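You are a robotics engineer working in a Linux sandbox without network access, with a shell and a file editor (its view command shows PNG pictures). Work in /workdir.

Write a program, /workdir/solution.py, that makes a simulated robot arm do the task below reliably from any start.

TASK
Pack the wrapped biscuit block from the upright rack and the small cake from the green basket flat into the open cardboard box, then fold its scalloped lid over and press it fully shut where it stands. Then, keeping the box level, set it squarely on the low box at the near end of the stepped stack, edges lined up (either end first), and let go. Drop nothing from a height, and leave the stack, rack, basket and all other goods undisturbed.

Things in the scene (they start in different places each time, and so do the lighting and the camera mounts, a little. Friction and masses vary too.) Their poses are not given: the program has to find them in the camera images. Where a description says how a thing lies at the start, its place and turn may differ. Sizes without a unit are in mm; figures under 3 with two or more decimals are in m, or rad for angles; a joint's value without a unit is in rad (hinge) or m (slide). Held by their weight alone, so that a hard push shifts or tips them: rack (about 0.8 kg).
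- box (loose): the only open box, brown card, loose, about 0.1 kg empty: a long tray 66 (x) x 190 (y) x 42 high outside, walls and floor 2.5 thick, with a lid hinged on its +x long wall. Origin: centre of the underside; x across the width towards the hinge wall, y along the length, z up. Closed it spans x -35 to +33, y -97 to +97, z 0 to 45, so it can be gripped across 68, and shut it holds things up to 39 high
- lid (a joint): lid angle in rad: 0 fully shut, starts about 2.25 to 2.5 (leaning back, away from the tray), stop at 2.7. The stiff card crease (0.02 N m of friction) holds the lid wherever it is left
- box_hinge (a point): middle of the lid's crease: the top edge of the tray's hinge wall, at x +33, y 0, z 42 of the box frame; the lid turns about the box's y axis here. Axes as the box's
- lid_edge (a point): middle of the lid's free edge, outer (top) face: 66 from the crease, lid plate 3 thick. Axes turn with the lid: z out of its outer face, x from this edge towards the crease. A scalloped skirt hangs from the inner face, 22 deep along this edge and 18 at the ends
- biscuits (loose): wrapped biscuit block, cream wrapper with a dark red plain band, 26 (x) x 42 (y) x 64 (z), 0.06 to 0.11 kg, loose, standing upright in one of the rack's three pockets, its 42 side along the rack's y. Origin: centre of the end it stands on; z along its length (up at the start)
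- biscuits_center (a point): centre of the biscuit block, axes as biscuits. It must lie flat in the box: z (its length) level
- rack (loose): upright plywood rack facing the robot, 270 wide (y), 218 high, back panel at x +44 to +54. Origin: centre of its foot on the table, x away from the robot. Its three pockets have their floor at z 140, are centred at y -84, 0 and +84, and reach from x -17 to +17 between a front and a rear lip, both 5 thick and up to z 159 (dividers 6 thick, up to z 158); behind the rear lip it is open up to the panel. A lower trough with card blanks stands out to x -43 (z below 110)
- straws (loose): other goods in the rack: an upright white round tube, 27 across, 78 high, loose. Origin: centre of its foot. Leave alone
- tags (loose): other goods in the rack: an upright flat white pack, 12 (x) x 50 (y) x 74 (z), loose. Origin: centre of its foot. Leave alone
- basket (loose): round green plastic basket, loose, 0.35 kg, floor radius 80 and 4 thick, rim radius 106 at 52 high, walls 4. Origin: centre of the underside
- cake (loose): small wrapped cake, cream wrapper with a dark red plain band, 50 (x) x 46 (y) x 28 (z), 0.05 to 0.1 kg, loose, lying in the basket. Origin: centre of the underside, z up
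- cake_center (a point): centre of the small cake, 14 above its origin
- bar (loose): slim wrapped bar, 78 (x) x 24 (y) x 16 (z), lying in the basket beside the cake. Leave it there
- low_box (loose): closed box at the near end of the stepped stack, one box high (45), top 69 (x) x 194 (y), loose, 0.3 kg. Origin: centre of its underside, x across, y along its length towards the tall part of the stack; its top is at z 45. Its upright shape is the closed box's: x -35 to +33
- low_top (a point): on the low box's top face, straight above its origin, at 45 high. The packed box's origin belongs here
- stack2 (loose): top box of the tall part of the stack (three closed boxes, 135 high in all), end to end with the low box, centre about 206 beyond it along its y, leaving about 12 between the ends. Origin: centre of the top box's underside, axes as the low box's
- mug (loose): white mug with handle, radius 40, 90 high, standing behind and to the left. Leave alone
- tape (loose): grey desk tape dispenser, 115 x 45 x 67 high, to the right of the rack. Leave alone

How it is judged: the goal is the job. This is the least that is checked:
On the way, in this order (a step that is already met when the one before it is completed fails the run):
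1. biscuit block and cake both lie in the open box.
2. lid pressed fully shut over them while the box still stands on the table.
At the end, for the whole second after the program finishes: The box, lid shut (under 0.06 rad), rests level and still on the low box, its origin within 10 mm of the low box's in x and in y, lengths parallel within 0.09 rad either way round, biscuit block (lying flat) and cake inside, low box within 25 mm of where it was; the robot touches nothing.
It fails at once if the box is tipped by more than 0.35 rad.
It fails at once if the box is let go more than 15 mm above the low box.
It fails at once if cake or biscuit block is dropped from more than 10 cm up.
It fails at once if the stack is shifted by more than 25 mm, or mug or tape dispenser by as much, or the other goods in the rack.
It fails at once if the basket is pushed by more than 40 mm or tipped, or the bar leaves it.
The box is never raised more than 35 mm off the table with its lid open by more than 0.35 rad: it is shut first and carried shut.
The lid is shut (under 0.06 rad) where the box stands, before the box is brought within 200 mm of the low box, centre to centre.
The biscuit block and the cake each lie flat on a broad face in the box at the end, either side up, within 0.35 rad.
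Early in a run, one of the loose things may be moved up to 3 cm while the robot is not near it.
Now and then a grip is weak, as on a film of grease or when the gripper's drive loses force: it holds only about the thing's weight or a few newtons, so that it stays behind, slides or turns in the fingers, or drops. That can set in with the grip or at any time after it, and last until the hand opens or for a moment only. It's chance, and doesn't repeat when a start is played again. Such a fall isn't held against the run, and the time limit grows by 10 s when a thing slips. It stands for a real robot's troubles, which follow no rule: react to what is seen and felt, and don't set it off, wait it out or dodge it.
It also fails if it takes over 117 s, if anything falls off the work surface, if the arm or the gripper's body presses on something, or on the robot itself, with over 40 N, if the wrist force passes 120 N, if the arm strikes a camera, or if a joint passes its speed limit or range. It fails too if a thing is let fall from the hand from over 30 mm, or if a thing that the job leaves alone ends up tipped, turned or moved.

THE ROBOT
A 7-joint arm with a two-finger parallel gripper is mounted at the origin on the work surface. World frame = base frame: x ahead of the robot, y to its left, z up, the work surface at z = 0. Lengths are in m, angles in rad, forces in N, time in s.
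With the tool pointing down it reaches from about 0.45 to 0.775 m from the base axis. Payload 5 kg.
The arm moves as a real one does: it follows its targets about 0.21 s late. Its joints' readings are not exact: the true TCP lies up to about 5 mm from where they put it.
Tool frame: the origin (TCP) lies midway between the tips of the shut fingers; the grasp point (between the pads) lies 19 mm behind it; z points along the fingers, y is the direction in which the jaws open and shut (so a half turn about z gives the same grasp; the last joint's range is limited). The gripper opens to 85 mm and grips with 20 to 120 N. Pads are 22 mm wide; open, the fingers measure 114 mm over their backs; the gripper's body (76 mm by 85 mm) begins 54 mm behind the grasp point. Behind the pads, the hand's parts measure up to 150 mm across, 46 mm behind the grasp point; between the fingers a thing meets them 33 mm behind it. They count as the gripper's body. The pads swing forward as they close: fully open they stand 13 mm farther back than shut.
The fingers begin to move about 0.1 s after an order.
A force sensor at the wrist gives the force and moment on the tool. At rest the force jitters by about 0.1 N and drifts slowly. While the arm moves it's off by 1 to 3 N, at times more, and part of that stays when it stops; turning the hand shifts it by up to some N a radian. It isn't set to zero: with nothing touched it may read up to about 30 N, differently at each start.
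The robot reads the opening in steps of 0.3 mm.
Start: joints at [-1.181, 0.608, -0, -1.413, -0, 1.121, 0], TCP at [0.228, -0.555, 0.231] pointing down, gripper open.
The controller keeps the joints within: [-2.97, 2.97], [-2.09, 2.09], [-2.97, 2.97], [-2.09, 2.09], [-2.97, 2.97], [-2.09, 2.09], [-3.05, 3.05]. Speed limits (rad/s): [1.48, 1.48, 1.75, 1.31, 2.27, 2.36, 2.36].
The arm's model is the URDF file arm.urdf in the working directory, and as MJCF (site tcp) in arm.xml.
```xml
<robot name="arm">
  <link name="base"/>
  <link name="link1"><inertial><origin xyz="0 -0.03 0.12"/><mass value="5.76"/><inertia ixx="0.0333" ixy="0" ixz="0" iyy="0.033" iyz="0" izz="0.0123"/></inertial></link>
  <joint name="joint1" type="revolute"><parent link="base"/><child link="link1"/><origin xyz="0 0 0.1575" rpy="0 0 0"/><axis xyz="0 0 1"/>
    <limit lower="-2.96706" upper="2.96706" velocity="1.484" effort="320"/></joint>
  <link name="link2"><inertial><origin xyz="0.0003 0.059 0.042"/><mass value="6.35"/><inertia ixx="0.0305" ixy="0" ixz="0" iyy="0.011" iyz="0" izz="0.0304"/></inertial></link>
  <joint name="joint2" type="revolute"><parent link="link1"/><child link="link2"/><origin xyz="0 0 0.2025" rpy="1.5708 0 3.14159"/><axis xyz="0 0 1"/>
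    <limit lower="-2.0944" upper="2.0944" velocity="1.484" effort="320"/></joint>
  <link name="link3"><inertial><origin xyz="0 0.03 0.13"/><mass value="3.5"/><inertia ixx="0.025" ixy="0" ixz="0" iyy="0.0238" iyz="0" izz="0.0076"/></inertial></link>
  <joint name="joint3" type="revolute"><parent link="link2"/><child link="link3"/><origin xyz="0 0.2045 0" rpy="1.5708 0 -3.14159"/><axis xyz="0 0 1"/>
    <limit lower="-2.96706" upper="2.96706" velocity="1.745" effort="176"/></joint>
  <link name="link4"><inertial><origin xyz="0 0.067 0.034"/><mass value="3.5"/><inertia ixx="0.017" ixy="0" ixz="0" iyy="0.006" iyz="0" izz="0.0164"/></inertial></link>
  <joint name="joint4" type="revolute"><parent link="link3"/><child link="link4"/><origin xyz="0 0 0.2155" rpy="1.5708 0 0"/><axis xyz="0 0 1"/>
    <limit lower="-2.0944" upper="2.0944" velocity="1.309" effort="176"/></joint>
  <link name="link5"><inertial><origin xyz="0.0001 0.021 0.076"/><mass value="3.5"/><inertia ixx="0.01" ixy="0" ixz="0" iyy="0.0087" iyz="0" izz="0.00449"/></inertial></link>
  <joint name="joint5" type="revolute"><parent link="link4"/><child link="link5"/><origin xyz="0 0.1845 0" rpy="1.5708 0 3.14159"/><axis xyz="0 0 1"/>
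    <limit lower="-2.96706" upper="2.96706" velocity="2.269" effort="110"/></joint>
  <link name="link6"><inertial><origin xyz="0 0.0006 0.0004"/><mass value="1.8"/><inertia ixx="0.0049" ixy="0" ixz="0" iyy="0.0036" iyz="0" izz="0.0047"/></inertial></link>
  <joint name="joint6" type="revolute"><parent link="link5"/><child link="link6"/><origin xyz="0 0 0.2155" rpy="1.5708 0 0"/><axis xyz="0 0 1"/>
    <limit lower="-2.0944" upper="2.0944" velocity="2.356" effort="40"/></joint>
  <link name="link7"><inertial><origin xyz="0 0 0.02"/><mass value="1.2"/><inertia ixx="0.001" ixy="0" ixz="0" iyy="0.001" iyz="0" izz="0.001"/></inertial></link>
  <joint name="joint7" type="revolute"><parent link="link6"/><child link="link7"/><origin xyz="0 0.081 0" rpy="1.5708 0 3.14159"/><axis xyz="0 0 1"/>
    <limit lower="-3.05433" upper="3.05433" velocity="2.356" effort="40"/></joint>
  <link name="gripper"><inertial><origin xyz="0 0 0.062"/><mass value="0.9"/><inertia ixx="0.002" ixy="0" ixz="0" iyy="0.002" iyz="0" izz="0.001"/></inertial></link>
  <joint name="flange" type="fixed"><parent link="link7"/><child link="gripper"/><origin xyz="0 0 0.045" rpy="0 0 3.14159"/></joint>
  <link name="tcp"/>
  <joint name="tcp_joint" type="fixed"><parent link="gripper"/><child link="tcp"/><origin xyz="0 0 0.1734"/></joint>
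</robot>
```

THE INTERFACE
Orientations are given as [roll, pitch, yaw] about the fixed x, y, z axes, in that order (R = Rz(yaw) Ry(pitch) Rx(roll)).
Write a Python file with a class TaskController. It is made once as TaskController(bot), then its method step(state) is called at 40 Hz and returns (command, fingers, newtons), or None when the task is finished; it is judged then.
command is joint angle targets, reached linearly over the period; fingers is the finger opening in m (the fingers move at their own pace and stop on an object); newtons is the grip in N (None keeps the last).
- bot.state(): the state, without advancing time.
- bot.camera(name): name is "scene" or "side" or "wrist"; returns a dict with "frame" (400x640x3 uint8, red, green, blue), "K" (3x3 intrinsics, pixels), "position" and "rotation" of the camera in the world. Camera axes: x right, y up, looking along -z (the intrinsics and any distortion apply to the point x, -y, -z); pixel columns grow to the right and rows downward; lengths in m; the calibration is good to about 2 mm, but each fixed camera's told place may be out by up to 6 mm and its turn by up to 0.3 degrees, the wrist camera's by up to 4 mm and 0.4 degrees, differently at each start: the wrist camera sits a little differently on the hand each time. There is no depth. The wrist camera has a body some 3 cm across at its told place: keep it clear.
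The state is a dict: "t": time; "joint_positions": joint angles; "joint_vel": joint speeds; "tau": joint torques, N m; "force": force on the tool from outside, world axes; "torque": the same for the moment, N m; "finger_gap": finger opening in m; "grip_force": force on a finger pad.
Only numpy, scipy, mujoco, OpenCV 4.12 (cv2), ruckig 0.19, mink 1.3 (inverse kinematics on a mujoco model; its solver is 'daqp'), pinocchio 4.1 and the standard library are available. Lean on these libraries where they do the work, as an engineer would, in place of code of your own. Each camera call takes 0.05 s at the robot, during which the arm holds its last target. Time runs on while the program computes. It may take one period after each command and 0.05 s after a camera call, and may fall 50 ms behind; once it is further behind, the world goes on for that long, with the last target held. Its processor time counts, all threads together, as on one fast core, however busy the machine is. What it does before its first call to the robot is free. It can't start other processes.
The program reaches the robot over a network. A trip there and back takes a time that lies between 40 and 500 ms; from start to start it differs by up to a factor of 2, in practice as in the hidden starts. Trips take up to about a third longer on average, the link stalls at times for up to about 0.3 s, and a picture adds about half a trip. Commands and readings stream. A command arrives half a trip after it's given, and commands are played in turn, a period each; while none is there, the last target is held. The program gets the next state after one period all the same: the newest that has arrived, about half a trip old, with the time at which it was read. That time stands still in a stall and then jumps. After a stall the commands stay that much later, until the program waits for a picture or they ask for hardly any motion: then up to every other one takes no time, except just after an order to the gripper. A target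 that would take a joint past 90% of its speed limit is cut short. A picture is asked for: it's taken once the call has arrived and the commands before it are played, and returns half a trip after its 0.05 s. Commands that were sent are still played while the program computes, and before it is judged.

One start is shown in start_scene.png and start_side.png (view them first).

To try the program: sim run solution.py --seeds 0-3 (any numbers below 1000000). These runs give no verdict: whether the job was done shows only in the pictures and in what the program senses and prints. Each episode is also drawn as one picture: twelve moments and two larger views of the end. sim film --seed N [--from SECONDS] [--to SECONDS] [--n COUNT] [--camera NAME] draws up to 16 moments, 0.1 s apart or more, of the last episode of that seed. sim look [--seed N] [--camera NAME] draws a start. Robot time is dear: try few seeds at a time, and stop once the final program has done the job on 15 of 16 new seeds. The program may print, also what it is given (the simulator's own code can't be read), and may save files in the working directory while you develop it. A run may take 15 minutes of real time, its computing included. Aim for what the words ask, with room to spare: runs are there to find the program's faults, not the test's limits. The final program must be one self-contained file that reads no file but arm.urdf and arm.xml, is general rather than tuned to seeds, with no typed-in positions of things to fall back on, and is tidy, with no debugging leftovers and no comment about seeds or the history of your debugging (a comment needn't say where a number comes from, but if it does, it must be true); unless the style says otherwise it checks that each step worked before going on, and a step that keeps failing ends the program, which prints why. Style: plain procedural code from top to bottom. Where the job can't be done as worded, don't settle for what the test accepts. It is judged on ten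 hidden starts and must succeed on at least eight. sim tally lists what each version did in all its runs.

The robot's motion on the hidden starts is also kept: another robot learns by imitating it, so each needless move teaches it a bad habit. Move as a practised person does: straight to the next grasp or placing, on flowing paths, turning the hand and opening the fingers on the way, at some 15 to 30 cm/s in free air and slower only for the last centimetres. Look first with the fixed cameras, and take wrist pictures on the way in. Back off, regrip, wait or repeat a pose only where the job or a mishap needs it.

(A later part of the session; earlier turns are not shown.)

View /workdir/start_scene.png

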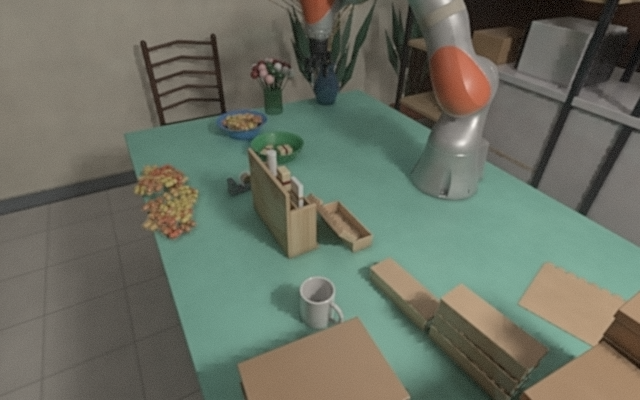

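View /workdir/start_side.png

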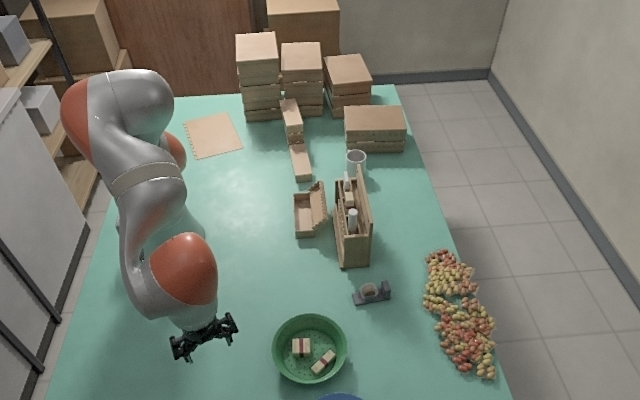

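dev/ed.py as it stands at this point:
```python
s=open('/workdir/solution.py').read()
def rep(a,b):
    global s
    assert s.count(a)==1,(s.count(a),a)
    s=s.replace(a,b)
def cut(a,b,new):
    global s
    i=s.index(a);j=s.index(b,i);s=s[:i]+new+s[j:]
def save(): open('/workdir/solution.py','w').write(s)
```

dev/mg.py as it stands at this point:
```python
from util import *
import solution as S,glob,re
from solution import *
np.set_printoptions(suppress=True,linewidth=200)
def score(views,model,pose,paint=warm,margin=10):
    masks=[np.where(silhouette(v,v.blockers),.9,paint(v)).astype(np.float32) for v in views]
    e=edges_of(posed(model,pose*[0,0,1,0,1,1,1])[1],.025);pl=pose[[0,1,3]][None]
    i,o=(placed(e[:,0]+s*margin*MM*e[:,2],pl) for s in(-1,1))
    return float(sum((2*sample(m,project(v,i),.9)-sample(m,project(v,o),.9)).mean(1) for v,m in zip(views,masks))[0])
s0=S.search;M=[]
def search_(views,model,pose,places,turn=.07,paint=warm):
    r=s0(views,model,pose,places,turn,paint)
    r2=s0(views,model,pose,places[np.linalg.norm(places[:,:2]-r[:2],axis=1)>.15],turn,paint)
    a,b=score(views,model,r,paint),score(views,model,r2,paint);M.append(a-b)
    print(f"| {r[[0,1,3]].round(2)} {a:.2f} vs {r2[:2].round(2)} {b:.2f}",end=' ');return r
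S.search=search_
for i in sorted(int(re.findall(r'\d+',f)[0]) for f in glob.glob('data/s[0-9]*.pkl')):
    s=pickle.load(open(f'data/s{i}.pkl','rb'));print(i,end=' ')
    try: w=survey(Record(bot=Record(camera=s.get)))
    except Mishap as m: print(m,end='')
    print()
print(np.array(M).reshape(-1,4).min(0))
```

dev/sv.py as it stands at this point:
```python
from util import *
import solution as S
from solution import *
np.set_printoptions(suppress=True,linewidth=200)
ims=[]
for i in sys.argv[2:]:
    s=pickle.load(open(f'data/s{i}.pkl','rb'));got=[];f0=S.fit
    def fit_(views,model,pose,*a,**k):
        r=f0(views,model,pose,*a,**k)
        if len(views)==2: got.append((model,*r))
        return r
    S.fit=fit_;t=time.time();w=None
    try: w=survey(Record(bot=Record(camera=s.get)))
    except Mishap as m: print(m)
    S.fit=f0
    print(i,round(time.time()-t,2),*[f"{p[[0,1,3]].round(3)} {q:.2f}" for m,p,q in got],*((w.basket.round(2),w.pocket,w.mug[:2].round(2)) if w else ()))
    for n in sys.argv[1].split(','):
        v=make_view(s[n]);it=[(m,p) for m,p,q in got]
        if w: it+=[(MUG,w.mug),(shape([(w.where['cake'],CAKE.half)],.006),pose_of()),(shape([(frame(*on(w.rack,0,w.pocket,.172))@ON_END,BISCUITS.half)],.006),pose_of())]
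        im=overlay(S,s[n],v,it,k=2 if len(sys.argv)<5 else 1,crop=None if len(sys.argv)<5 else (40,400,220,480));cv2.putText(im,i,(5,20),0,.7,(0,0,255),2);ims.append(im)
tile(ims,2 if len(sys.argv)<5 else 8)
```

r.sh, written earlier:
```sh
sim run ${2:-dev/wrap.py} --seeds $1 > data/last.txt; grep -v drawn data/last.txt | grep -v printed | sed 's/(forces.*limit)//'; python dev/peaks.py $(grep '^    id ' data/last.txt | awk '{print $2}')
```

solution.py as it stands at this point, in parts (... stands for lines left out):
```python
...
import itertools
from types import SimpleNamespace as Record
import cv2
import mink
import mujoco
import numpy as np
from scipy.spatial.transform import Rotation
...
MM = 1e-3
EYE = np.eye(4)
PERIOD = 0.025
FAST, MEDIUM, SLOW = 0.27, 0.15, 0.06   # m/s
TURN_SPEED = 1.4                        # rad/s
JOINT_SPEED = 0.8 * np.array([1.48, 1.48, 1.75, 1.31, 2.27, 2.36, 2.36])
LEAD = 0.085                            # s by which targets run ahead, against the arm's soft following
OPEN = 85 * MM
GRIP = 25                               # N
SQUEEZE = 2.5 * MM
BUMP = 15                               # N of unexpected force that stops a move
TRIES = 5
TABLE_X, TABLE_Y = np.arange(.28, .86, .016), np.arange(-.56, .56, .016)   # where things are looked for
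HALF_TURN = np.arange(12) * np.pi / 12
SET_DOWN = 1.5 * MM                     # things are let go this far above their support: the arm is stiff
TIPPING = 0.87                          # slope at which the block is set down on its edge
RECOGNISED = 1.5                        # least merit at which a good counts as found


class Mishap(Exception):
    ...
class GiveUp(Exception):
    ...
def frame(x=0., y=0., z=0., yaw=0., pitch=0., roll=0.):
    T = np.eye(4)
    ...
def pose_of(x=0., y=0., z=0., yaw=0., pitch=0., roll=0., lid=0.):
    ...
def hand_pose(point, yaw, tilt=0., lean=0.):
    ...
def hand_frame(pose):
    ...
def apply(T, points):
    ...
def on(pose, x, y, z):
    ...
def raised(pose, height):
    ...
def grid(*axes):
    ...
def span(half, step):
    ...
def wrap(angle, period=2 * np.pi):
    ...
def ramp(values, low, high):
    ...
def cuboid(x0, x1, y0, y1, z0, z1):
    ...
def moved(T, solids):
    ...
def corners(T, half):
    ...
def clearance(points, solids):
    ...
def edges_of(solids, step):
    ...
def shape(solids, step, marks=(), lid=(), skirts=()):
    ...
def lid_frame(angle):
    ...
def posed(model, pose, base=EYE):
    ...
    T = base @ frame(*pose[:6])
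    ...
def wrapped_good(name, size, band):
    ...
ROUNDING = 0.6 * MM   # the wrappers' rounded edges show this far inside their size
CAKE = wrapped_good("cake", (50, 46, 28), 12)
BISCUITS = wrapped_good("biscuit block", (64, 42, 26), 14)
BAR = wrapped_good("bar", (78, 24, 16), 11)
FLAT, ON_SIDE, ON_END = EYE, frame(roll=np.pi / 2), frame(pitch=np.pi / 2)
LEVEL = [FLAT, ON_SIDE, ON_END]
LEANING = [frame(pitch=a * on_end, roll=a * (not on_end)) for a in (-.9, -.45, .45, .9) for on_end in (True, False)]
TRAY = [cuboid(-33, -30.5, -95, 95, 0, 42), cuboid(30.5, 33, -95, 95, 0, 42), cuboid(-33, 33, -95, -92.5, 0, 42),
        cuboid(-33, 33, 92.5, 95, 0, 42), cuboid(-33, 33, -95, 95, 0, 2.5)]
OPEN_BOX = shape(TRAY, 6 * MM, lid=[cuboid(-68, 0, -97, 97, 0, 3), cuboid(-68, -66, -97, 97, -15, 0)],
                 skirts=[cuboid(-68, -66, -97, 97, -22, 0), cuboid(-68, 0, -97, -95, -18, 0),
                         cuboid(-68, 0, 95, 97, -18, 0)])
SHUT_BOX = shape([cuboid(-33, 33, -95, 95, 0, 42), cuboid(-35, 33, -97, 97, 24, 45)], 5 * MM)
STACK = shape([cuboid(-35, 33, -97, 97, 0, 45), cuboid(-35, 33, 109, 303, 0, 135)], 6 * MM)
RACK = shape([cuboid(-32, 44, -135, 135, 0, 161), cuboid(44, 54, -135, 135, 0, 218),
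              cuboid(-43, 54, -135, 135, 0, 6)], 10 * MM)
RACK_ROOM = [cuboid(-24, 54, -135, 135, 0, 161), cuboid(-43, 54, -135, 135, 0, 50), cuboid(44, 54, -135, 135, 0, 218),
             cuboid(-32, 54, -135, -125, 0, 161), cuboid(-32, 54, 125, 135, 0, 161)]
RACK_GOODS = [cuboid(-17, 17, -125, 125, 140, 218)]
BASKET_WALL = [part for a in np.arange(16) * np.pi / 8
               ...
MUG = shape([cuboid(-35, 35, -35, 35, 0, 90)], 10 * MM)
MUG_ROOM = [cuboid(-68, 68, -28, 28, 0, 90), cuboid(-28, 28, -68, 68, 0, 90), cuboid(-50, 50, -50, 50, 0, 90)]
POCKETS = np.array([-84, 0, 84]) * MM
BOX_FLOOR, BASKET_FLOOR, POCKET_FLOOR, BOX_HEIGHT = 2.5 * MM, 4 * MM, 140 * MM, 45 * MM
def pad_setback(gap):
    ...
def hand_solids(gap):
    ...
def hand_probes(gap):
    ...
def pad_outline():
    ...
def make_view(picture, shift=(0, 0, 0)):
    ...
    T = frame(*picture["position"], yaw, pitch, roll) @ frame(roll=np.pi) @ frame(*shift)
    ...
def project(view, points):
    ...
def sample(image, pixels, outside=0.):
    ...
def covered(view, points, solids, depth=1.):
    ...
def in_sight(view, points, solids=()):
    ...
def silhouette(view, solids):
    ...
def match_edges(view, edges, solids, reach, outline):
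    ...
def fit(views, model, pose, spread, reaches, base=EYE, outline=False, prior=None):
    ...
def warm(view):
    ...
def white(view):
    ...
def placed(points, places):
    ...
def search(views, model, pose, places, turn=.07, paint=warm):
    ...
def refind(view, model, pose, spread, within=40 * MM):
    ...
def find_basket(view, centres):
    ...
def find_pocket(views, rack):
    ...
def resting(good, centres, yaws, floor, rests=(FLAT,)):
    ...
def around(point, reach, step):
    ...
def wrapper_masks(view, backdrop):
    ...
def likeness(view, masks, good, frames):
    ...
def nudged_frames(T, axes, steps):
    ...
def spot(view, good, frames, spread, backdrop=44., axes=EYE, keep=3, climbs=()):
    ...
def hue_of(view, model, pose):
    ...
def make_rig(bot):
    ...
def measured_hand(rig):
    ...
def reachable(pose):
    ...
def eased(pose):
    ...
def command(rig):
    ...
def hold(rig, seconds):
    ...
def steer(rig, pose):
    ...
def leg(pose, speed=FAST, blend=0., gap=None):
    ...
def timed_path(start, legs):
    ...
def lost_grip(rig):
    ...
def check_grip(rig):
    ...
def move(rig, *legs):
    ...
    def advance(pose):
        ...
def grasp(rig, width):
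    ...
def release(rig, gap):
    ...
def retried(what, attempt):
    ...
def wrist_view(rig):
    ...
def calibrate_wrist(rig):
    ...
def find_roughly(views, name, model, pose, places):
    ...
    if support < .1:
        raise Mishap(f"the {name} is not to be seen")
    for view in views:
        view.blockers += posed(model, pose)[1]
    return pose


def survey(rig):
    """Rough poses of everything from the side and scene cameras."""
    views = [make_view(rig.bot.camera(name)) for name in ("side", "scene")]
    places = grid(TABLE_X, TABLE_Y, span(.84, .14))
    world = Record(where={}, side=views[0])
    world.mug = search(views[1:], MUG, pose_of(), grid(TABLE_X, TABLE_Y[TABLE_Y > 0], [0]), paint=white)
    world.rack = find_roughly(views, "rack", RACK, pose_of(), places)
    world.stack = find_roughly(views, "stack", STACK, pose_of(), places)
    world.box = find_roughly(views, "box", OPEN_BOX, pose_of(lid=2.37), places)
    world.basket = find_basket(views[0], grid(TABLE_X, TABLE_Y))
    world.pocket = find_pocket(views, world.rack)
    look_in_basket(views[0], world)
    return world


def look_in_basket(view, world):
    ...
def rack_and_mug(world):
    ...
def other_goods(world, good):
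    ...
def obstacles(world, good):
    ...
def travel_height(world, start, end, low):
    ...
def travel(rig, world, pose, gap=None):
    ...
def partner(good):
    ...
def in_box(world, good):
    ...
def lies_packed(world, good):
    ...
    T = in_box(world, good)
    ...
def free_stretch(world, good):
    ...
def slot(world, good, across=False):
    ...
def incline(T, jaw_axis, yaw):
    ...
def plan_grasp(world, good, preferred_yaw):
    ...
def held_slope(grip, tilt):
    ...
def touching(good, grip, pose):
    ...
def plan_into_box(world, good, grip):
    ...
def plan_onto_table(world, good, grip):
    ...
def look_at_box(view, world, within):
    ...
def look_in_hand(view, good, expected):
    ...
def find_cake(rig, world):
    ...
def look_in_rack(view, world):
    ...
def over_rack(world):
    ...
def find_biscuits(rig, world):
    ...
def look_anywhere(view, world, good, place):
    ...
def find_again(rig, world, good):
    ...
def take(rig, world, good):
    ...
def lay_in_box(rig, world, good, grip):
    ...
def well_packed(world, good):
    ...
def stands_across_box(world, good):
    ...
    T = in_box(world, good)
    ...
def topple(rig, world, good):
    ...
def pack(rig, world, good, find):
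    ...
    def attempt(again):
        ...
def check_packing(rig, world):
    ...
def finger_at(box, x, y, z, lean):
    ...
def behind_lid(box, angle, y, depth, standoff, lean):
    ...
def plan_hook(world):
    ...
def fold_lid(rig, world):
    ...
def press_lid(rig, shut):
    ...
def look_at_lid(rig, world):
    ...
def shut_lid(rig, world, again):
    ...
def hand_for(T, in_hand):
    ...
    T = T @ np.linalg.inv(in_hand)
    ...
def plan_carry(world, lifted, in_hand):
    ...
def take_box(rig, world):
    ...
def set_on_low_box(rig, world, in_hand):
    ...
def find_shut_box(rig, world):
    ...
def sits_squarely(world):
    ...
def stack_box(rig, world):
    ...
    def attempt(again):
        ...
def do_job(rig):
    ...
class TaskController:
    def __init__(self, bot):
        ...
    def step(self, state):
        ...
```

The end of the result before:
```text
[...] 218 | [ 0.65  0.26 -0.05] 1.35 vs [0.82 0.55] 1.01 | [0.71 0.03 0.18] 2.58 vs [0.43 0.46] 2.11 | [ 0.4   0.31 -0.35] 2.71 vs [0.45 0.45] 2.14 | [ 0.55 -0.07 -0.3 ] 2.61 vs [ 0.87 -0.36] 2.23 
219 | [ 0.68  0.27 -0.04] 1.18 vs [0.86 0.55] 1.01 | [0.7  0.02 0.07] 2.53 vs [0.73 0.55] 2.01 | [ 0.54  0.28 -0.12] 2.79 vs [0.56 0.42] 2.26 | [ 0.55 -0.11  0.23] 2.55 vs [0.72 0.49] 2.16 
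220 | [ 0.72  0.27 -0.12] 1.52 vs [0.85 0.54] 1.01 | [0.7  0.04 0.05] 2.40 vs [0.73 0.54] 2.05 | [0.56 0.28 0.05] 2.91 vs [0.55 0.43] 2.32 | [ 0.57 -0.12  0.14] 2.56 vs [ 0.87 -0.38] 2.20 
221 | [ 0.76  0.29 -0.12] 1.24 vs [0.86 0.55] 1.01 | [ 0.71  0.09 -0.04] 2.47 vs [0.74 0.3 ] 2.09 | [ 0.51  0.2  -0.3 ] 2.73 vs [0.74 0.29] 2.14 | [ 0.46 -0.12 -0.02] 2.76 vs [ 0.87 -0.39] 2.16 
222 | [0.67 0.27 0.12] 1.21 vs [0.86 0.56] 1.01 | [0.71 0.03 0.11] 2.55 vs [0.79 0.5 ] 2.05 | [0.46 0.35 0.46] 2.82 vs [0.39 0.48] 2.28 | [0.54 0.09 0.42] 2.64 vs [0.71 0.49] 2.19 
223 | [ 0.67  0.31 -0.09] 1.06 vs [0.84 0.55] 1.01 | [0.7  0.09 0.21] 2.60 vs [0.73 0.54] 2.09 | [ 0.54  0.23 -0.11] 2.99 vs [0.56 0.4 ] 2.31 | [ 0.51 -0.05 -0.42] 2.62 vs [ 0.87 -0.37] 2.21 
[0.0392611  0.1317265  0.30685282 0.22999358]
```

```bash
cd /workdir; python - <<'EOF'
import sys;sys.path.insert(0,'dev');from ed import *
rep('''TABLE_X, TABLE_Y = np.arange(.28, .86, .016), np.arange(-.56, .56, .016)   # where things are looked for
''','')
rep('''    places = grid(TABLE_X, TABLE_Y, span(.84, .14))
''','''    places = table_places(.8, span(.84, .14))
''')
rep('''    world.mug = search(views[1:], MUG, pose_of(), grid(TABLE_X, TABLE_Y[TABLE_Y > 0], [0]), paint=white)
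''','''    upright = table_places(.9, [0])
    world.mug = search(views[1:], MUG, pose_of(), upright[upright[:, 1] > 0], paint=white)
''')
rep("find_basket(views[0], grid(TABLE_X, TABLE_Y))","find_basket(views[0], upright[:, :2])")
rep('''def survey(rig):''','''def table_places(reach, yaws):
    """The places (x, y, yaw) to search: the table ahead of the robot, up to reach from its base."""
    places = grid(np.arange(.28, reach, .016), span(.56, .016), yaws)
    return places[np.hypot(places[:, 0], places[:, 1]) < reach]


def survey(rig):''')
import ed; ed.s=ed.s.replace("upright = table_places","spots = table_places").replace("upright[upright[:, 1] > 0]","spots[spots[:, 1] > 0]").replace("upright[:, :2]","spots[:, :2]")
save()
EOF
python dev/mg.py | cut -c1-200; python dev/sv.py side $(seq 200 223) > /tmp/sv.txt; grep -c "not to be" /tmp/sv.txt
```

View /workdir/pics/z.png

```text
0 | [ 0.7   0.29 -0.12] 1.32 vs [0.7  0.57] 0.65 | [ 0.7  -0.01 -0.11] 2.60 vs [0.44 0.41] 2.14 | [ 0.43  0.24 -0.14] 2.87 vs [0.46 0.4 ] 2.23 | [0.55 0.11 0.19] 2.71 vs [0.69 0.04] 2.13 
1 | [ 0.72  0.23 -0.11] 1.41 vs [0.71 0.57] 0.65 | [0.68 0.01 0.14] 2.46 vs [0.67 0.15] 1.98 | [0.46 0.23 0.23] 2.59 vs [ 0.54 -0.12] 2.11 | [ 0.51 -0.12 -0.09] 2.71 vs [ 0.68 -0.03] 2.05 
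2 | [ 0.71  0.28 -0.12] 1.37 vs [0.71 0.57] 0.76 | [ 0.7  -0.01  0.04] 2.64 vs [0.58 0.55] 2.15 | [ 0.52  0.25 -0.26] 2.71 vs [0.56 0.39] 2.13 | [ 0.52  0.03 -0.14] 2.72 vs [0.7  0.03] 2.00 
3 | [ 0.83  0.15 -0.09] 1.69 vs [0.58 0.03] 0.56 | [0.68 0.13 0.21] 2.45 vs [0.68 0.37] 1.95 | [0.42 0.36 0.46] 2.70 vs [0.37 0.48] 2.31 | [0.54 0.08 0.14] 2.48 vs [0.69 0.17] 2.00 
4 | [ 0.75  0.26 -0.12] 1.62 vs [0.71 0.57] 0.51 | [ 0.71  0.01 -0.09] 2.46 vs [0.74 0.15] 1.96 | [0.43 0.25 0.04] 2.90 vs [0.42 0.42] 2.27 | [ 0.55 -0.13 -0.4 ] 2.61 vs [0.72 0.1 ] 2.03 
5 | [ 0.75  0.26 -0.12] 1.56 vs [0.71 0.57] 0.65 | [ 0.7   0.05 -0.04] 2.39 vs [0.72 0.22] 1.99 | [0.54 0.37 0.44] 2.78 vs [0.47 0.51] 2.22 | [ 0.54 -0.14  0.19] 2.63 vs [0.7 0.1] 2.02 
6 | [ 0.71  0.26 -0.12] 1.17 vs [0.71 0.57] 0.65 | [ 0.71 -0.06  0.05] 2.67 vs [0.48 0.5 ] 2.18 | [ 0.46  0.34 -0.23] 2.65 vs [0.49 0.48] 2.26 | [ 0.5  -0.1  -0.25] 2.59 vs [ 0.7  -0.02] 2.02 
7 | [ 0.69  0.27 -0.12] 1.35 vs [0.71 0.57] 0.76 | [0.58 0.05 0.18] 2.56 vs [0.45 0.5 ] 2.06 | [ 0.44  0.36 -0.21] 2.63 vs [0.47 0.5 ] 2.24 | [ 0.44 -0.1  -0.05] 2.52 vs [0.59 0.09] 2.06 
8 | [0.71 0.3  0.  ] 1.12 vs [0.7  0.57] 0.72 | [ 0.63 -0.02 -0.23] 2.64 vs [0.36 0.57] 2.04 | [0.49 0.36 0.46] 2.75 vs [0.42 0.5 ] 2.26 | [ 0.5   0.01 -0.04] 2.60 vs [0.37 0.55] 1.90 
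9 | [ 0.67  0.27 -0.12] 1.33 vs [0.62 0.02] 0.42 | [ 0.69  0.06 -0.07] 2.44 vs [0.7  0.25] 1.92 | [0.51 0.39 0.4 ] 2.68 vs [0.45 0.53] 2.24 | [ 0.53 -0.15 -0.14] 2.67 vs [0.68 0.05] 2.06 
10 | [ 0.73  0.27 -0.12] 1.65 vs [0.71 0.57] 0.60 | [ 0.68 -0.08  0.09] 2.64 vs [0.43 0.57] 1.77 | [0.5  0.38 0.38] 2.55 vs [0.45 0.52] 2.24 | [ 0.51 -0.03 -0.04] 2.76 vs [ 0.68 -0.12] 2.02 
11 | [ 0.71  0.28 -0.12] 1.48 vs [0.31 0.5 ] 0.04 | [0.72 0.02 0.11] 2.42 vs [0.71 0.16] 1.96 | [0.44 0.31 0.07] 2.87 vs [0.43 0.46] 2.33 | [ 0.56 -0.08 -0.21] 2.54 vs [0.67 0.06] 2.03 
107 | [0.57 0.39 0.12] 1.05 vs [0.61 0.02] 0.53 | [0.7  0.1  0.02] 2.45 vs [0.39 0.52] 1.94 | [ 0.4   0.37 -0.11] 2.70 vs [0.41 0.51] 2.33 | [0.49 0.06 0.54] 2.77 vs [0.69 0.05] 2.11 
200 | [ 0.7   0.28 -0.12] 1.36 vs [0.71 0.57] 0.85 | [ 0.67 -0.01  0.  ] 2.60 vs [0.68 0.13] 1.92 | [0.43 0.31 0.52] 2.56 vs [0.71 0.31] 2.15 | [ 0.51 -0.09 -0.26] 2.56 vs [ 0.66 -0.05] 2.06 
201 | [ 0.69  0.24 -0.09] 1.21 vs [0.71 0.57] 0.60 | [ 0.66 -0.01  0.14] 2.56 vs [0.43 0.43] 2.09 | [ 0.41  0.27 -0.26] 2.61 vs [0.45 0.42] 2.14 | [ 0.45 -0.08 -0.38] 2.49 vs [0.67 0.04] 2.09 
202 | [ 0.71  0.24 -0.12] 1.44 vs [0.71 0.57] 0.61 | [ 0.69 -0.04 -0.16] 2.65 vs [0.55 0.48] 1.89 | [ 0.56  0.32 -0.04] 2.77 vs [0.56 0.47] 2.34 | [0.48 0.01 0.02] 2.82 vs [ 0.68 -0.03] 2.22 
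203 | [ 0.67  0.3  -0.12] 1.26 vs [0.57 0.03] 0.63 | [0.66 0.09 0.  ] 2.43 vs [0.69 0.31] 2.05 | [0.49 0.3  0.11] 2.85 vs [0.49 0.15] 2.28 | [ 0.49  0.07 -0.04] 2.68 vs [0.66 0.05] 2.07 
204 | [ 0.64  0.31 -0.12] 1.13 vs [0.54 0.01] 0.45 | [0.65 0.08 0.14] 2.59 vs [0.66 0.31] 1.94 | [0.54 0.35 0.4 ] 2.77 vs [0.48 0.49] 2.18 | [ 0.48  0.02 -0.37] 2.59 vs [0.46 0.54] 2.12 
205 | [ 0.74  0.24 -0.12] 1.59 vs [0.71 0.57] 0.76 | [ 0.71 -0.03 -0.09] 2.39 vs [0.45 0.57] 1.91 | [0.46 0.37 0.  ] 2.65 vs [0.46 0.51] 2.27 | [ 0.57 -0.07 -0.07] 2.63 vs [0.69 0.01] 2.04 
206 | [ 0.69  0.27 -0.12] 1.15 vs [0.69 0.57] 0.89 | [ 0.64 -0.02 -0.19] 2.40 vs [0.67 0.12] 1.88 | [0.55 0.26 0.23] 2.55 vs [ 0.66 -0.07] 2.05 | [ 0.48  0.03 -0.25] 2.51 vs [0.64 0.02] 2.19 
207 | [ 0.7   0.24 -0.12] 1.07 vs [0.71 0.57] 0.64 | [ 0.7  -0.03 -0.05] 2.37 vs [0.5  0.57] 1.91 | [0.51 0.26 0.04] 2.83 vs [0.51 0.41] 2.30 | [0.55 0.03 0.12] 2.57 vs [ 0.69 -0.06] 2.04 
208 | [ 0.74  0.29 -0.12] 1.16 vs [0.71 0.57] 0.78 | [ 0.65  0.03 -0.07] 2.51 vs [0.68 0.19] 1.95 | [0.55 0.28 0.14] 2.81 vs [0.53 0.43] 2.17 | [ 0.45 -0.05  0.12] 2.75 vs [0.66 0.07] 2.07 
209 | [ 0.7   0.29 -0.05] 1.08 vs [0.71 0.57] 0.72 | [ 0.69  0.07 -0.16] 2.53 vs [0.72 0.22] 1.95 | [0.39 0.28 0.02] 2.75 vs [0.39 0.43] 2.30 | [0.53 0.   0.07] 2.66 vs [0.69 0.11] 2.19 
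210 | [ 0.68  0.29 -0.07] 1.11 vs [0.71 0.57] 0.65 | [ 0.68 -0.11 -0.04] 2.65 vs [0.34 0.57] 1.81 | [0.41 0.27 0.28] 2.74 vs [0.37 0.42] 2.24 | [0.43 0.02 0.3 ] 2.64 vs [ 0.67 -0.07] 2.07 
211 | [ 0.67  0.31 -0.12] 1.27 vs [0.55 0.  ] 0.54 | [0.66 0.07 0.  ] 2.19 vs [0.69 0.33] 2.04 | [0.51 0.29 0.3 ] 2.76 vs [0.68 0.31] 2.18 | [ 0.52 -0.04  0.04] 2.48 vs [0.44 0.49] 2.10 
212 | [ 0.74  0.28 -0.12] 1.34 vs [0.71 0.57] 0.64 | [ 0.7  -0.01 -0.21] 2.41 vs [0.63 0.51] 1.94 | [ 0.47  0.24 -0.51] 2.56 vs [ 0.68 -0.19] 2.21 | [ 0.49 -0.07  0.26] 2.74 vs [0.69 0.02] 2.22 
213 | [ 0.74  0.24 -0.09] 1.38 vs [0.71 0.57] 0.72 | [ 0.7  -0.01 -0.21] 2.47 vs [0.73 0.13] 2.02 | [0.61 0.29 0.33] 2.79 vs [0.56 0.43] 2.08 | [ 0.51  0.07 -0.23] 2.72 vs [ 0.68 -0.02] 2.19 
214 | [ 0.67  0.33 -0.02] 1.05 vs [0.7  0.57] 0.72 | [0.7  0.07 0.  ] 2.52 vs [0.71 0.32] 1.91 | [0.45 0.26 0.11] 2.81 vs [0.43 0.4 ] 2.20 | [ 0.44 -0.03  0.44] 2.53 vs [0.69 0.02] 2.07 
215 | [ 0.67  0.32 -0.12] 1.32 vs [0.59 0.  ] 0.35 | [0.66 0.04 0.16] 2.59 vs [0.7  0.36] 1.82 | [ 0.42  0.4  -0.32] 2.50 vs [0.68 0.35] 2.19 | [ 0.51 -0.01  0.49] 2.39 vs [0.42 0.43] 2.16 
216 | [ 0.73  0.27 -0.12] 1.57 vs [0.49 0.04] 0.53 | [0.62 0.12 0.  ] 2.47 vs [0.7  0.33] 2.06 | [0.46 0.31 0.26] 2.82 vs [0.42 0.45] 2.18 | [ 0.49 -0.13 -0.38] 2.46 vs [0.4  0.51] 2.03 
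217 | [ 0.72  0.29 -0.12] 1.34 vs [0.71 0.57] 0.63 | [0.66 0.07 0.11] 2.45 vs [0.67 0.23] 2.10 | [ 0.38  0.3  -0.12] 2.85 vs [0.39 0.45] 2.28 | [ 0.43  0.02 -0.12] 2.73 vs [0.67 0.02] 2.12 
218 | [ 0.65  0.26 -0.05] 1.35 vs [0.71 0.57] 0.71 | [0.71 0.03 0.18] 2.58 vs [0.43 0.46] 2.11 | [ 0.4   0.31 -0.35] 2.71 vs [0.45 0.45] 2.14 | [ 0.55 -0.07 -0.3 ] 2.61 vs [0.41 0.37] 2.14 
219 | [ 0.68  0.27 -0.04] 1.18 vs [0.66 0.01] 0.26 | [0.7  0.02 0.07] 2.53 vs [0.55 0.44] 1.94 | [ 0.54  0.28 -0.12] 2.79 vs [0.56 0.42] 2.26 | [ 0.55 -0.11  0.23] 2.55 vs [0.7  0.07] 1.99 
220 | [ 0.72  0.27 -0.12] 1.52 vs [0.64 0.  ] 0.61 | [0.7  0.04 0.05] 2.40 vs [0.72 0.28] 2.00 | [0.56 0.28 0.05] 2.91 vs [0.55 0.43] 2.32 | [ 0.57 -0.12  0.14] 2.56 vs [0.69 0.15] 2.06 
221 | [ 0.76  0.29 -0.12] 1.24 vs [0.68 0.01] 0.45 | [ 0.71  0.09 -0.04] 2.47 vs [0.74 0.3 ] 2.09 | [ 0.51  0.2  -0.3 ] 2.73 vs [0.74 0.29] 2.14 | [ 0.46 -0.12 -0.02] 2.76 vs [0.71 0.18] 2.15 
222 | [0.67 0.27 0.12] 1.21 vs [0.63 0.02] 0.37 | [0.71 0.03 0.11] 2.55 vs [0.33 0.56] 1.99 | [0.46 0.35 0.46] 2.82 vs [0.39 0.48] 2.28 | [0.54 0.09 0.42] 2.64 vs [0.35 0.54] 2.04 
223 | [ 0.67  0.31 -0.09] 1.06 vs [0.71 0.57] 0.59 | [0.7  0.09 0.21] 2.60 vs [0.54 0.39] 2.11 | [ 0.54  0.23 -0.11] 2.99 vs [0.56 0.4 ] 2.31 | [ 0.51 -0.05 -0.42] 2.62 vs [0.71 0.13] 2.03 
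[0.26183373 0.14975619 0.30685282 0.22999358]
0
```

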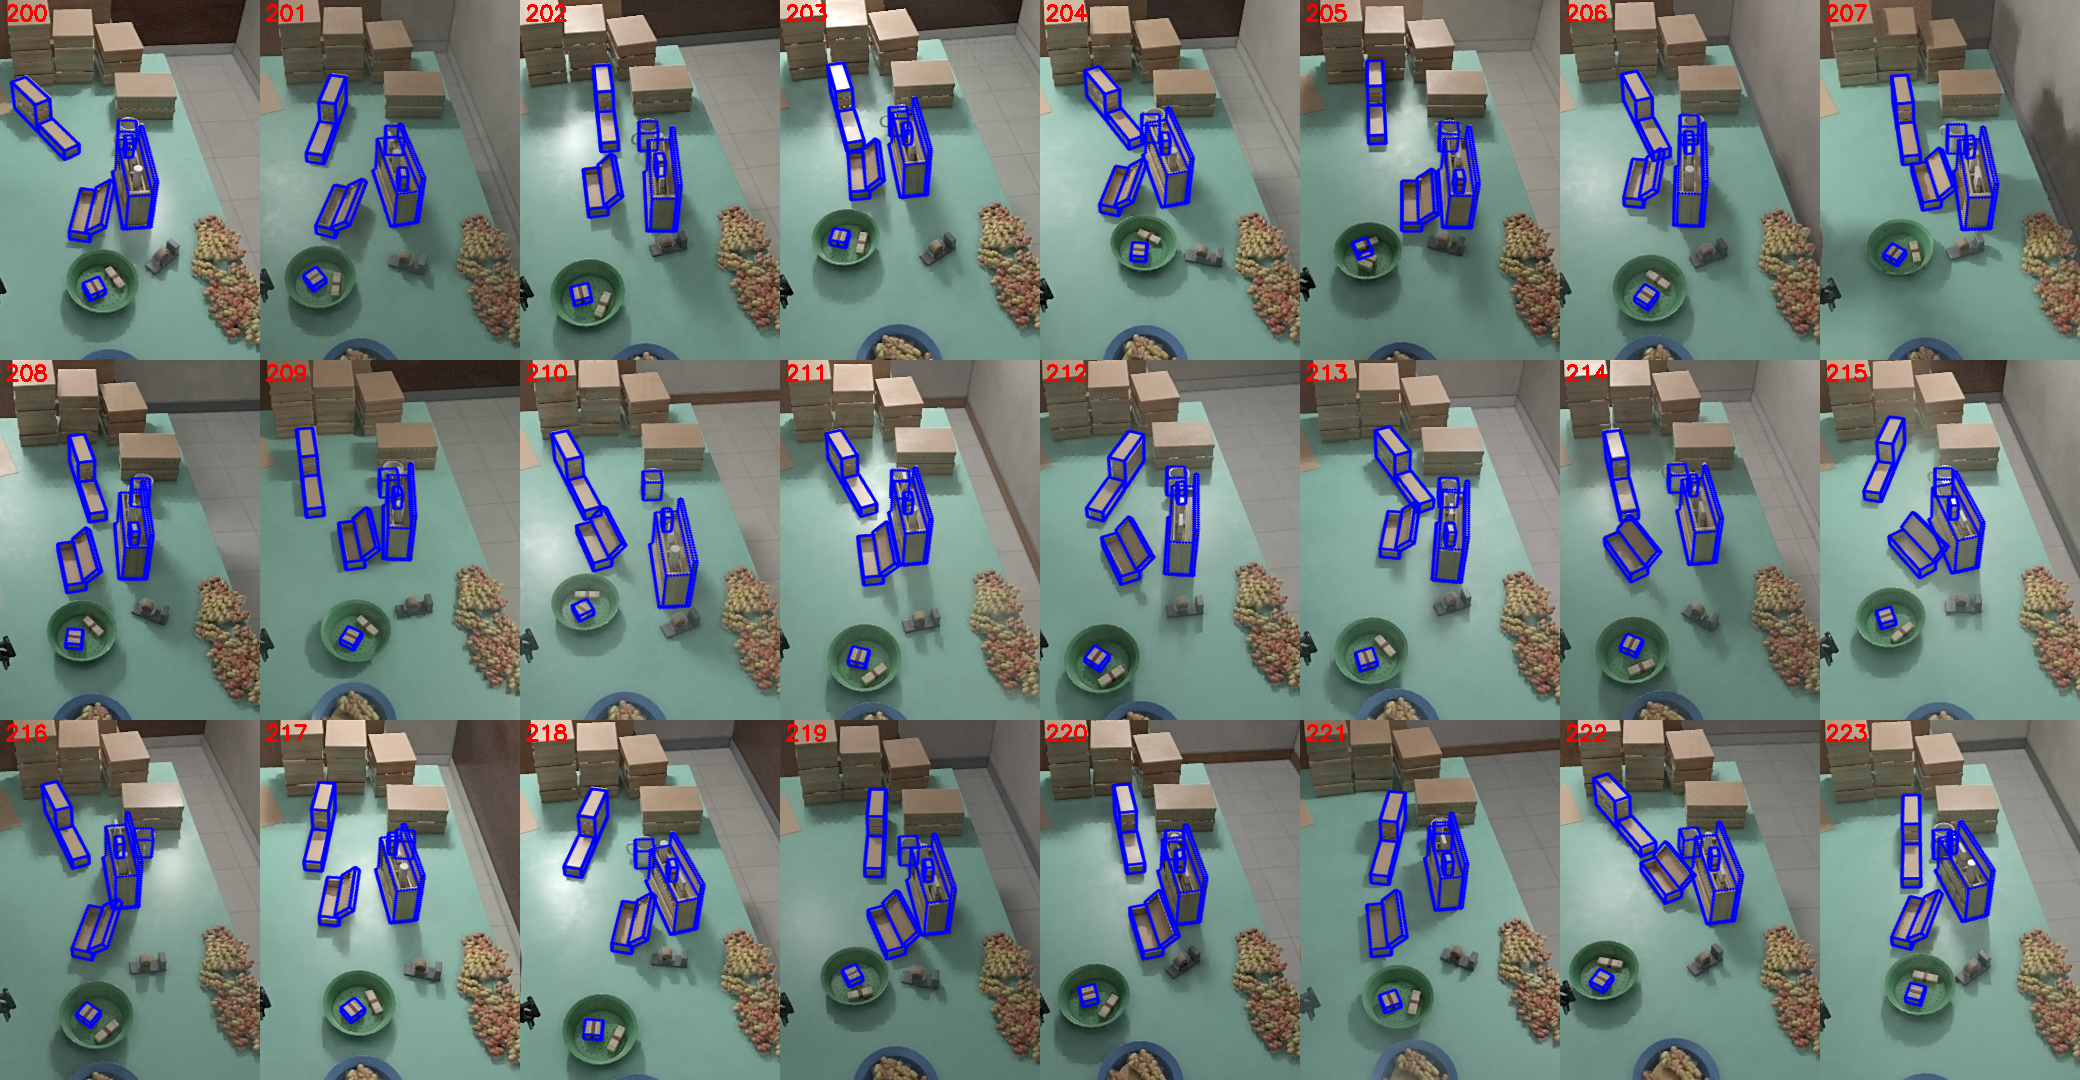

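```bash
cd /workdir; bash dev/r.sh 205,211,215,222
```

```text
seed 205: ran (34.25 s, 0.69 s of it while the program computed)
  peaks : {'wrist_N': 12.72, 'joint_speed': 0.57}
      3.8 cake [ 409.1 -294.8   18.2] up [0. 0. 1.] merit 3.06
       in hand d [0. 0. 0.] turn [0. 0. 0.]
      8.6 OPEN_BOX [559.5 -51.5   0.1] [-0.095  0.     0.     2.338] 0.91
     12.7 RACK [718.3 -27.6   0.4] [-0.09  0.    0.    0.  ] 0.90
     12.7 biscuit block [ 710.4 -110.9  172.3] up [-1.  0.  0.] merit 2.01
       in hand d [0. 0. 0.] turn [0. 0. 0.]
     16.9 OPEN_BOX [560.6 -52.6   0.1] [-0.092  0.     0.     2.337] 0.66
     20.0 OPEN_BOX [560.6 -52.    0.2] [-0.094  0.     0.     2.337] 0.69
     20.0 cake [565.  -12.8  16. ] up [ 0.02 -0.    1.  ] merit 3.02
     20.0 biscuit block [555.7 -82.9  14.2] up [0.04 0.03 1.  ] merit 2.86
       hook [0. 0.] room 12 mug [0.738 0.244]
     25.1 SHUT_BOX [560.4 -52.8   0.8] [-0.095  0.     0.     0.   ] 1.00
     29.2 SHUT_BOX [ 0.1 -0.4 -0.7] [0. 0. 0. 0.] 0.69
     29.2 STACK [466.7 373.7  -0. ] [-0.017  0.     0.     0.   ] 0.95
     32.8 SHUT_BOX [467.2 373.7  46.8] [-0.017  0.     0.     0.   ] 0.91
    The packed box stands on the low box.
    id 9ce8
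seed 211: ran (31.94 s, 0.62 s of it while the program computed)
  peaks : {'wrist_N': 9.47, 'joint_speed': 0.52}
      3.0 cake [ 462.3 -424.9   18.1] up [0. 0. 1.] merit 2.89
       in hand d [0. 0. 0.] turn [0. 0. 0.]
      7.5 OPEN_BOX [533.1 -28.2   0.1] [0.044 0.    0.    2.324] 0.66
     11.3 RACK [666.3  68.8  -0.6] [0.025 0.    0.    0.   ] 0.93
     11.3 biscuit block [666.1  68.4 171.4] up [-1.  0.  0.] merit 2.43
       in hand d [0. 0. 0.] turn [0. 0. 0.]
     15.4 OPEN_BOX [534.4 -29.4   0.3] [0.047 0.    0.    2.327] 0.75
     18.3 OPEN_BOX [534.4 -28.3   0.3] [0.043 0.    0.    2.327] 0.69
     18.3 cake [532.6  11.8  18.4] up [ 0.01 -0.01  1.  ] merit 2.97
     18.3 biscuit block [533.7 -58.6  15.5] up [-0.01 -0.    1.  ] merit 2.82
       hook [0.  0.3] room 7 mug [0.672 0.314]
     23.6 SHUT_BOX [534.1 -29.3   1.6] [0.043 0.    0.    0.   ] 1.00
     27.1 SHUT_BOX [ 0.2 -0.5 -0.6] [-0.     0.    -0.001  0.   ] 0.64
     27.1 STACK [515.4 292.4   0. ] [0.301 0.    0.    0.   ] 0.91
     30.6 SHUT_BOX [515.9 292.9  47.8] [0.301 0.    0.    0.   ] 0.86
    The packed box stands on the low box.
    id 10c0
seed 215: ran (33.77 s, 0.66 s of it while the program computed)
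  peaks : {'wrist_N': 13.46, 'joint_speed': 0.54}
      3.4 cake [ 405.4 -281.8   17.9] up [0. 0. 1.] merit 2.82
       in hand d [0. 0. 0.] turn [0. 0. 0.]
      7.7 OPEN_BOX [491.9 -41.   -0.2] [0.497 0.    0.    2.356] 0.96
     11.7 RACK [657.5  23.6  -0. ] [0.166 0.    0.    0.   ] 0.90
     11.7 biscuit block [657.5  24.2 171.9] up [-1.  0.  0.] merit 1.99
       in hand d [0. 0. 0.] turn [0. 0. 0.]
     16.3 OPEN_BOX [493.4 -43.    0.3] [0.494 0.    0.    2.363] 0.52
     19.4 OPEN_BOX [493.3 -42.6   0.2] [0.496 0.    0.    2.366] 0.73
     19.4 cake [473.8  -7.   17.1] up [-0.01  0.01  1.  ] merit 3.18
     19.4 biscuit block [505.3 -71.2  15.7] up [-0.01  0.01  1.  ] merit 2.93
       hook [0. 0.] room 30 mug [0.674 0.318]
     24.7 SHUT_BOX [493.4 -43.2   0.5] [0.495 0.    0.    0.   ] 1.00
     28.7 SHUT_BOX [ 0.  -0.4 -0.6] [-0.     0.    -0.007  0.   ] 0.64
     28.7 STACK [414.7 368.9   0. ] [-0.317  0.     0.     0.   ] 0.90
     32.4 SHUT_BOX [414.8 368.5  46.4] [-0.317  0.     0.     0.   ] 0.94
    The packed box stands on the low box.
    id 44c2
seed 222: ran (32.32 s, 0.68 s of it while the program computed)
  peaks : {'wrist_N': 9.66, 'joint_speed': 0.55}
      2.8 cake [ 331.5 -312.2   17.9] up [0. 0. 1.] merit 2.72
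       in hand d [0. 0. 0.] turn [0. 0. 0.]
      7.5 OPEN_BOX [560.7 109.    0.3] [0.392 0.    0.    2.443] 0.71
     11.5 RACK [715.   33.4  -0.8] [0.093 0.    0.    0.   ] 0.80
     11.5 biscuit block [714.   33.7 171.1] up [-1.  0.  0.] merit 2.35
       in hand d [0. 0. 0.] turn [0. 0. 0.]
     15.7 OPEN_BOX [562.  110.2   0.7] [0.393 0.    0.    2.447] 0.42
     18.6 OPEN_BOX [561.7 110.2   0.7] [0.391 0.    0.    2.452] 0.60
     18.6 cake [547.6 146.2  16.4] up [ 0.02 -0.01  1.  ] merit 2.94
     18.6 biscuit block [571.6  81.1  14. ] up [ 0.09 -0.02  1.  ] merit 2.92
       hook [0.  0.3] room 10 mug [0.666 0.266]
     24.1 SHUT_BOX [560.1 108.5   1. ] [0.394 0.    0.    0.   ] 1.00
     27.5 SHUT_BOX [ 0.1 -0.4 -0.9] [-0.     0.     0.003  0.   ] 0.67
     27.5 STACK [460.8 352.1   0. ] [0.467 0.    0.    0.   ] 0.88
     30.9 SHUT_BOX [461.3 352.9  45.9] [0.466 0.    0.    0.   ] 0.91
    The packed box stands on the low box.
    id 88ac
4 run
9ce8
   24.32 [-1.9  0.  12.7] [499.9 -46.3  43.1] gap 85 N 7
   26.73 [-5.   0.4 11.2] [559.4 -52.7   2.7] gap 68 N 30
   14.5 [-1.9  0.3 12. ] [ 711.2 -110.9  188.6] gap 42 N 27
   6.15 [-2.9  2.2 11.1] [ 409.5 -295.    15.2] gap 50 N 25
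   27.23 [-2.2  0.2  5. ] [559.2 -52.7   2.9] gap 68 N 27
10c0
   4.76 [-3.8  3.1  9.5] [ 462.7 -425.    15.7] gap 45 N 24
   25.16 [-3.4  0.1  9.9] [533.  -29.4   3.5] gap 68 N 26
   22.84 [-1.1  0.2  9.6] [473.4 -30.9  43.1] gap 85 N 5
   13.0 [-3.9 -0.8  8.5] [666.9  68.4 187.7] gap 42 N 19
   20.34 [ 3.2 -0.1  4.9] [568.2 -26.6  66.9] gap 85 N 2
44c2
   23.9 [-1.9  0.8 13.4] [439.6 -71.7  42.8] gap 85 N 7
   5.26 [-3.5  1.1 11.7] [ 405.8 -281.7   15. ] gap 50 N 25
   26.29 [-0.5 -0.5  9.1] [492.5 -43.7   2.4] gap 68 N 30
   13.51 [-2.9 -0.5  5.8] [658.3  24.3 188.2] gap 42 N 19
88ac
   4.5 [-0.5  2.5 14.2] [ 331.7 -312.4   14.8] gap 50 N 12
   23.42 [-1.4 -0.1  9.6] [505.3  87.   43.2] gap 85 N 5
   25.75 [-3.3 -0.9  8.6] [559.1 108.1   3. ] gap 68 N 26
   20.8 [2.6 1.7 4.5] [590.1 122.3  70.1] gap 85 N 2
```

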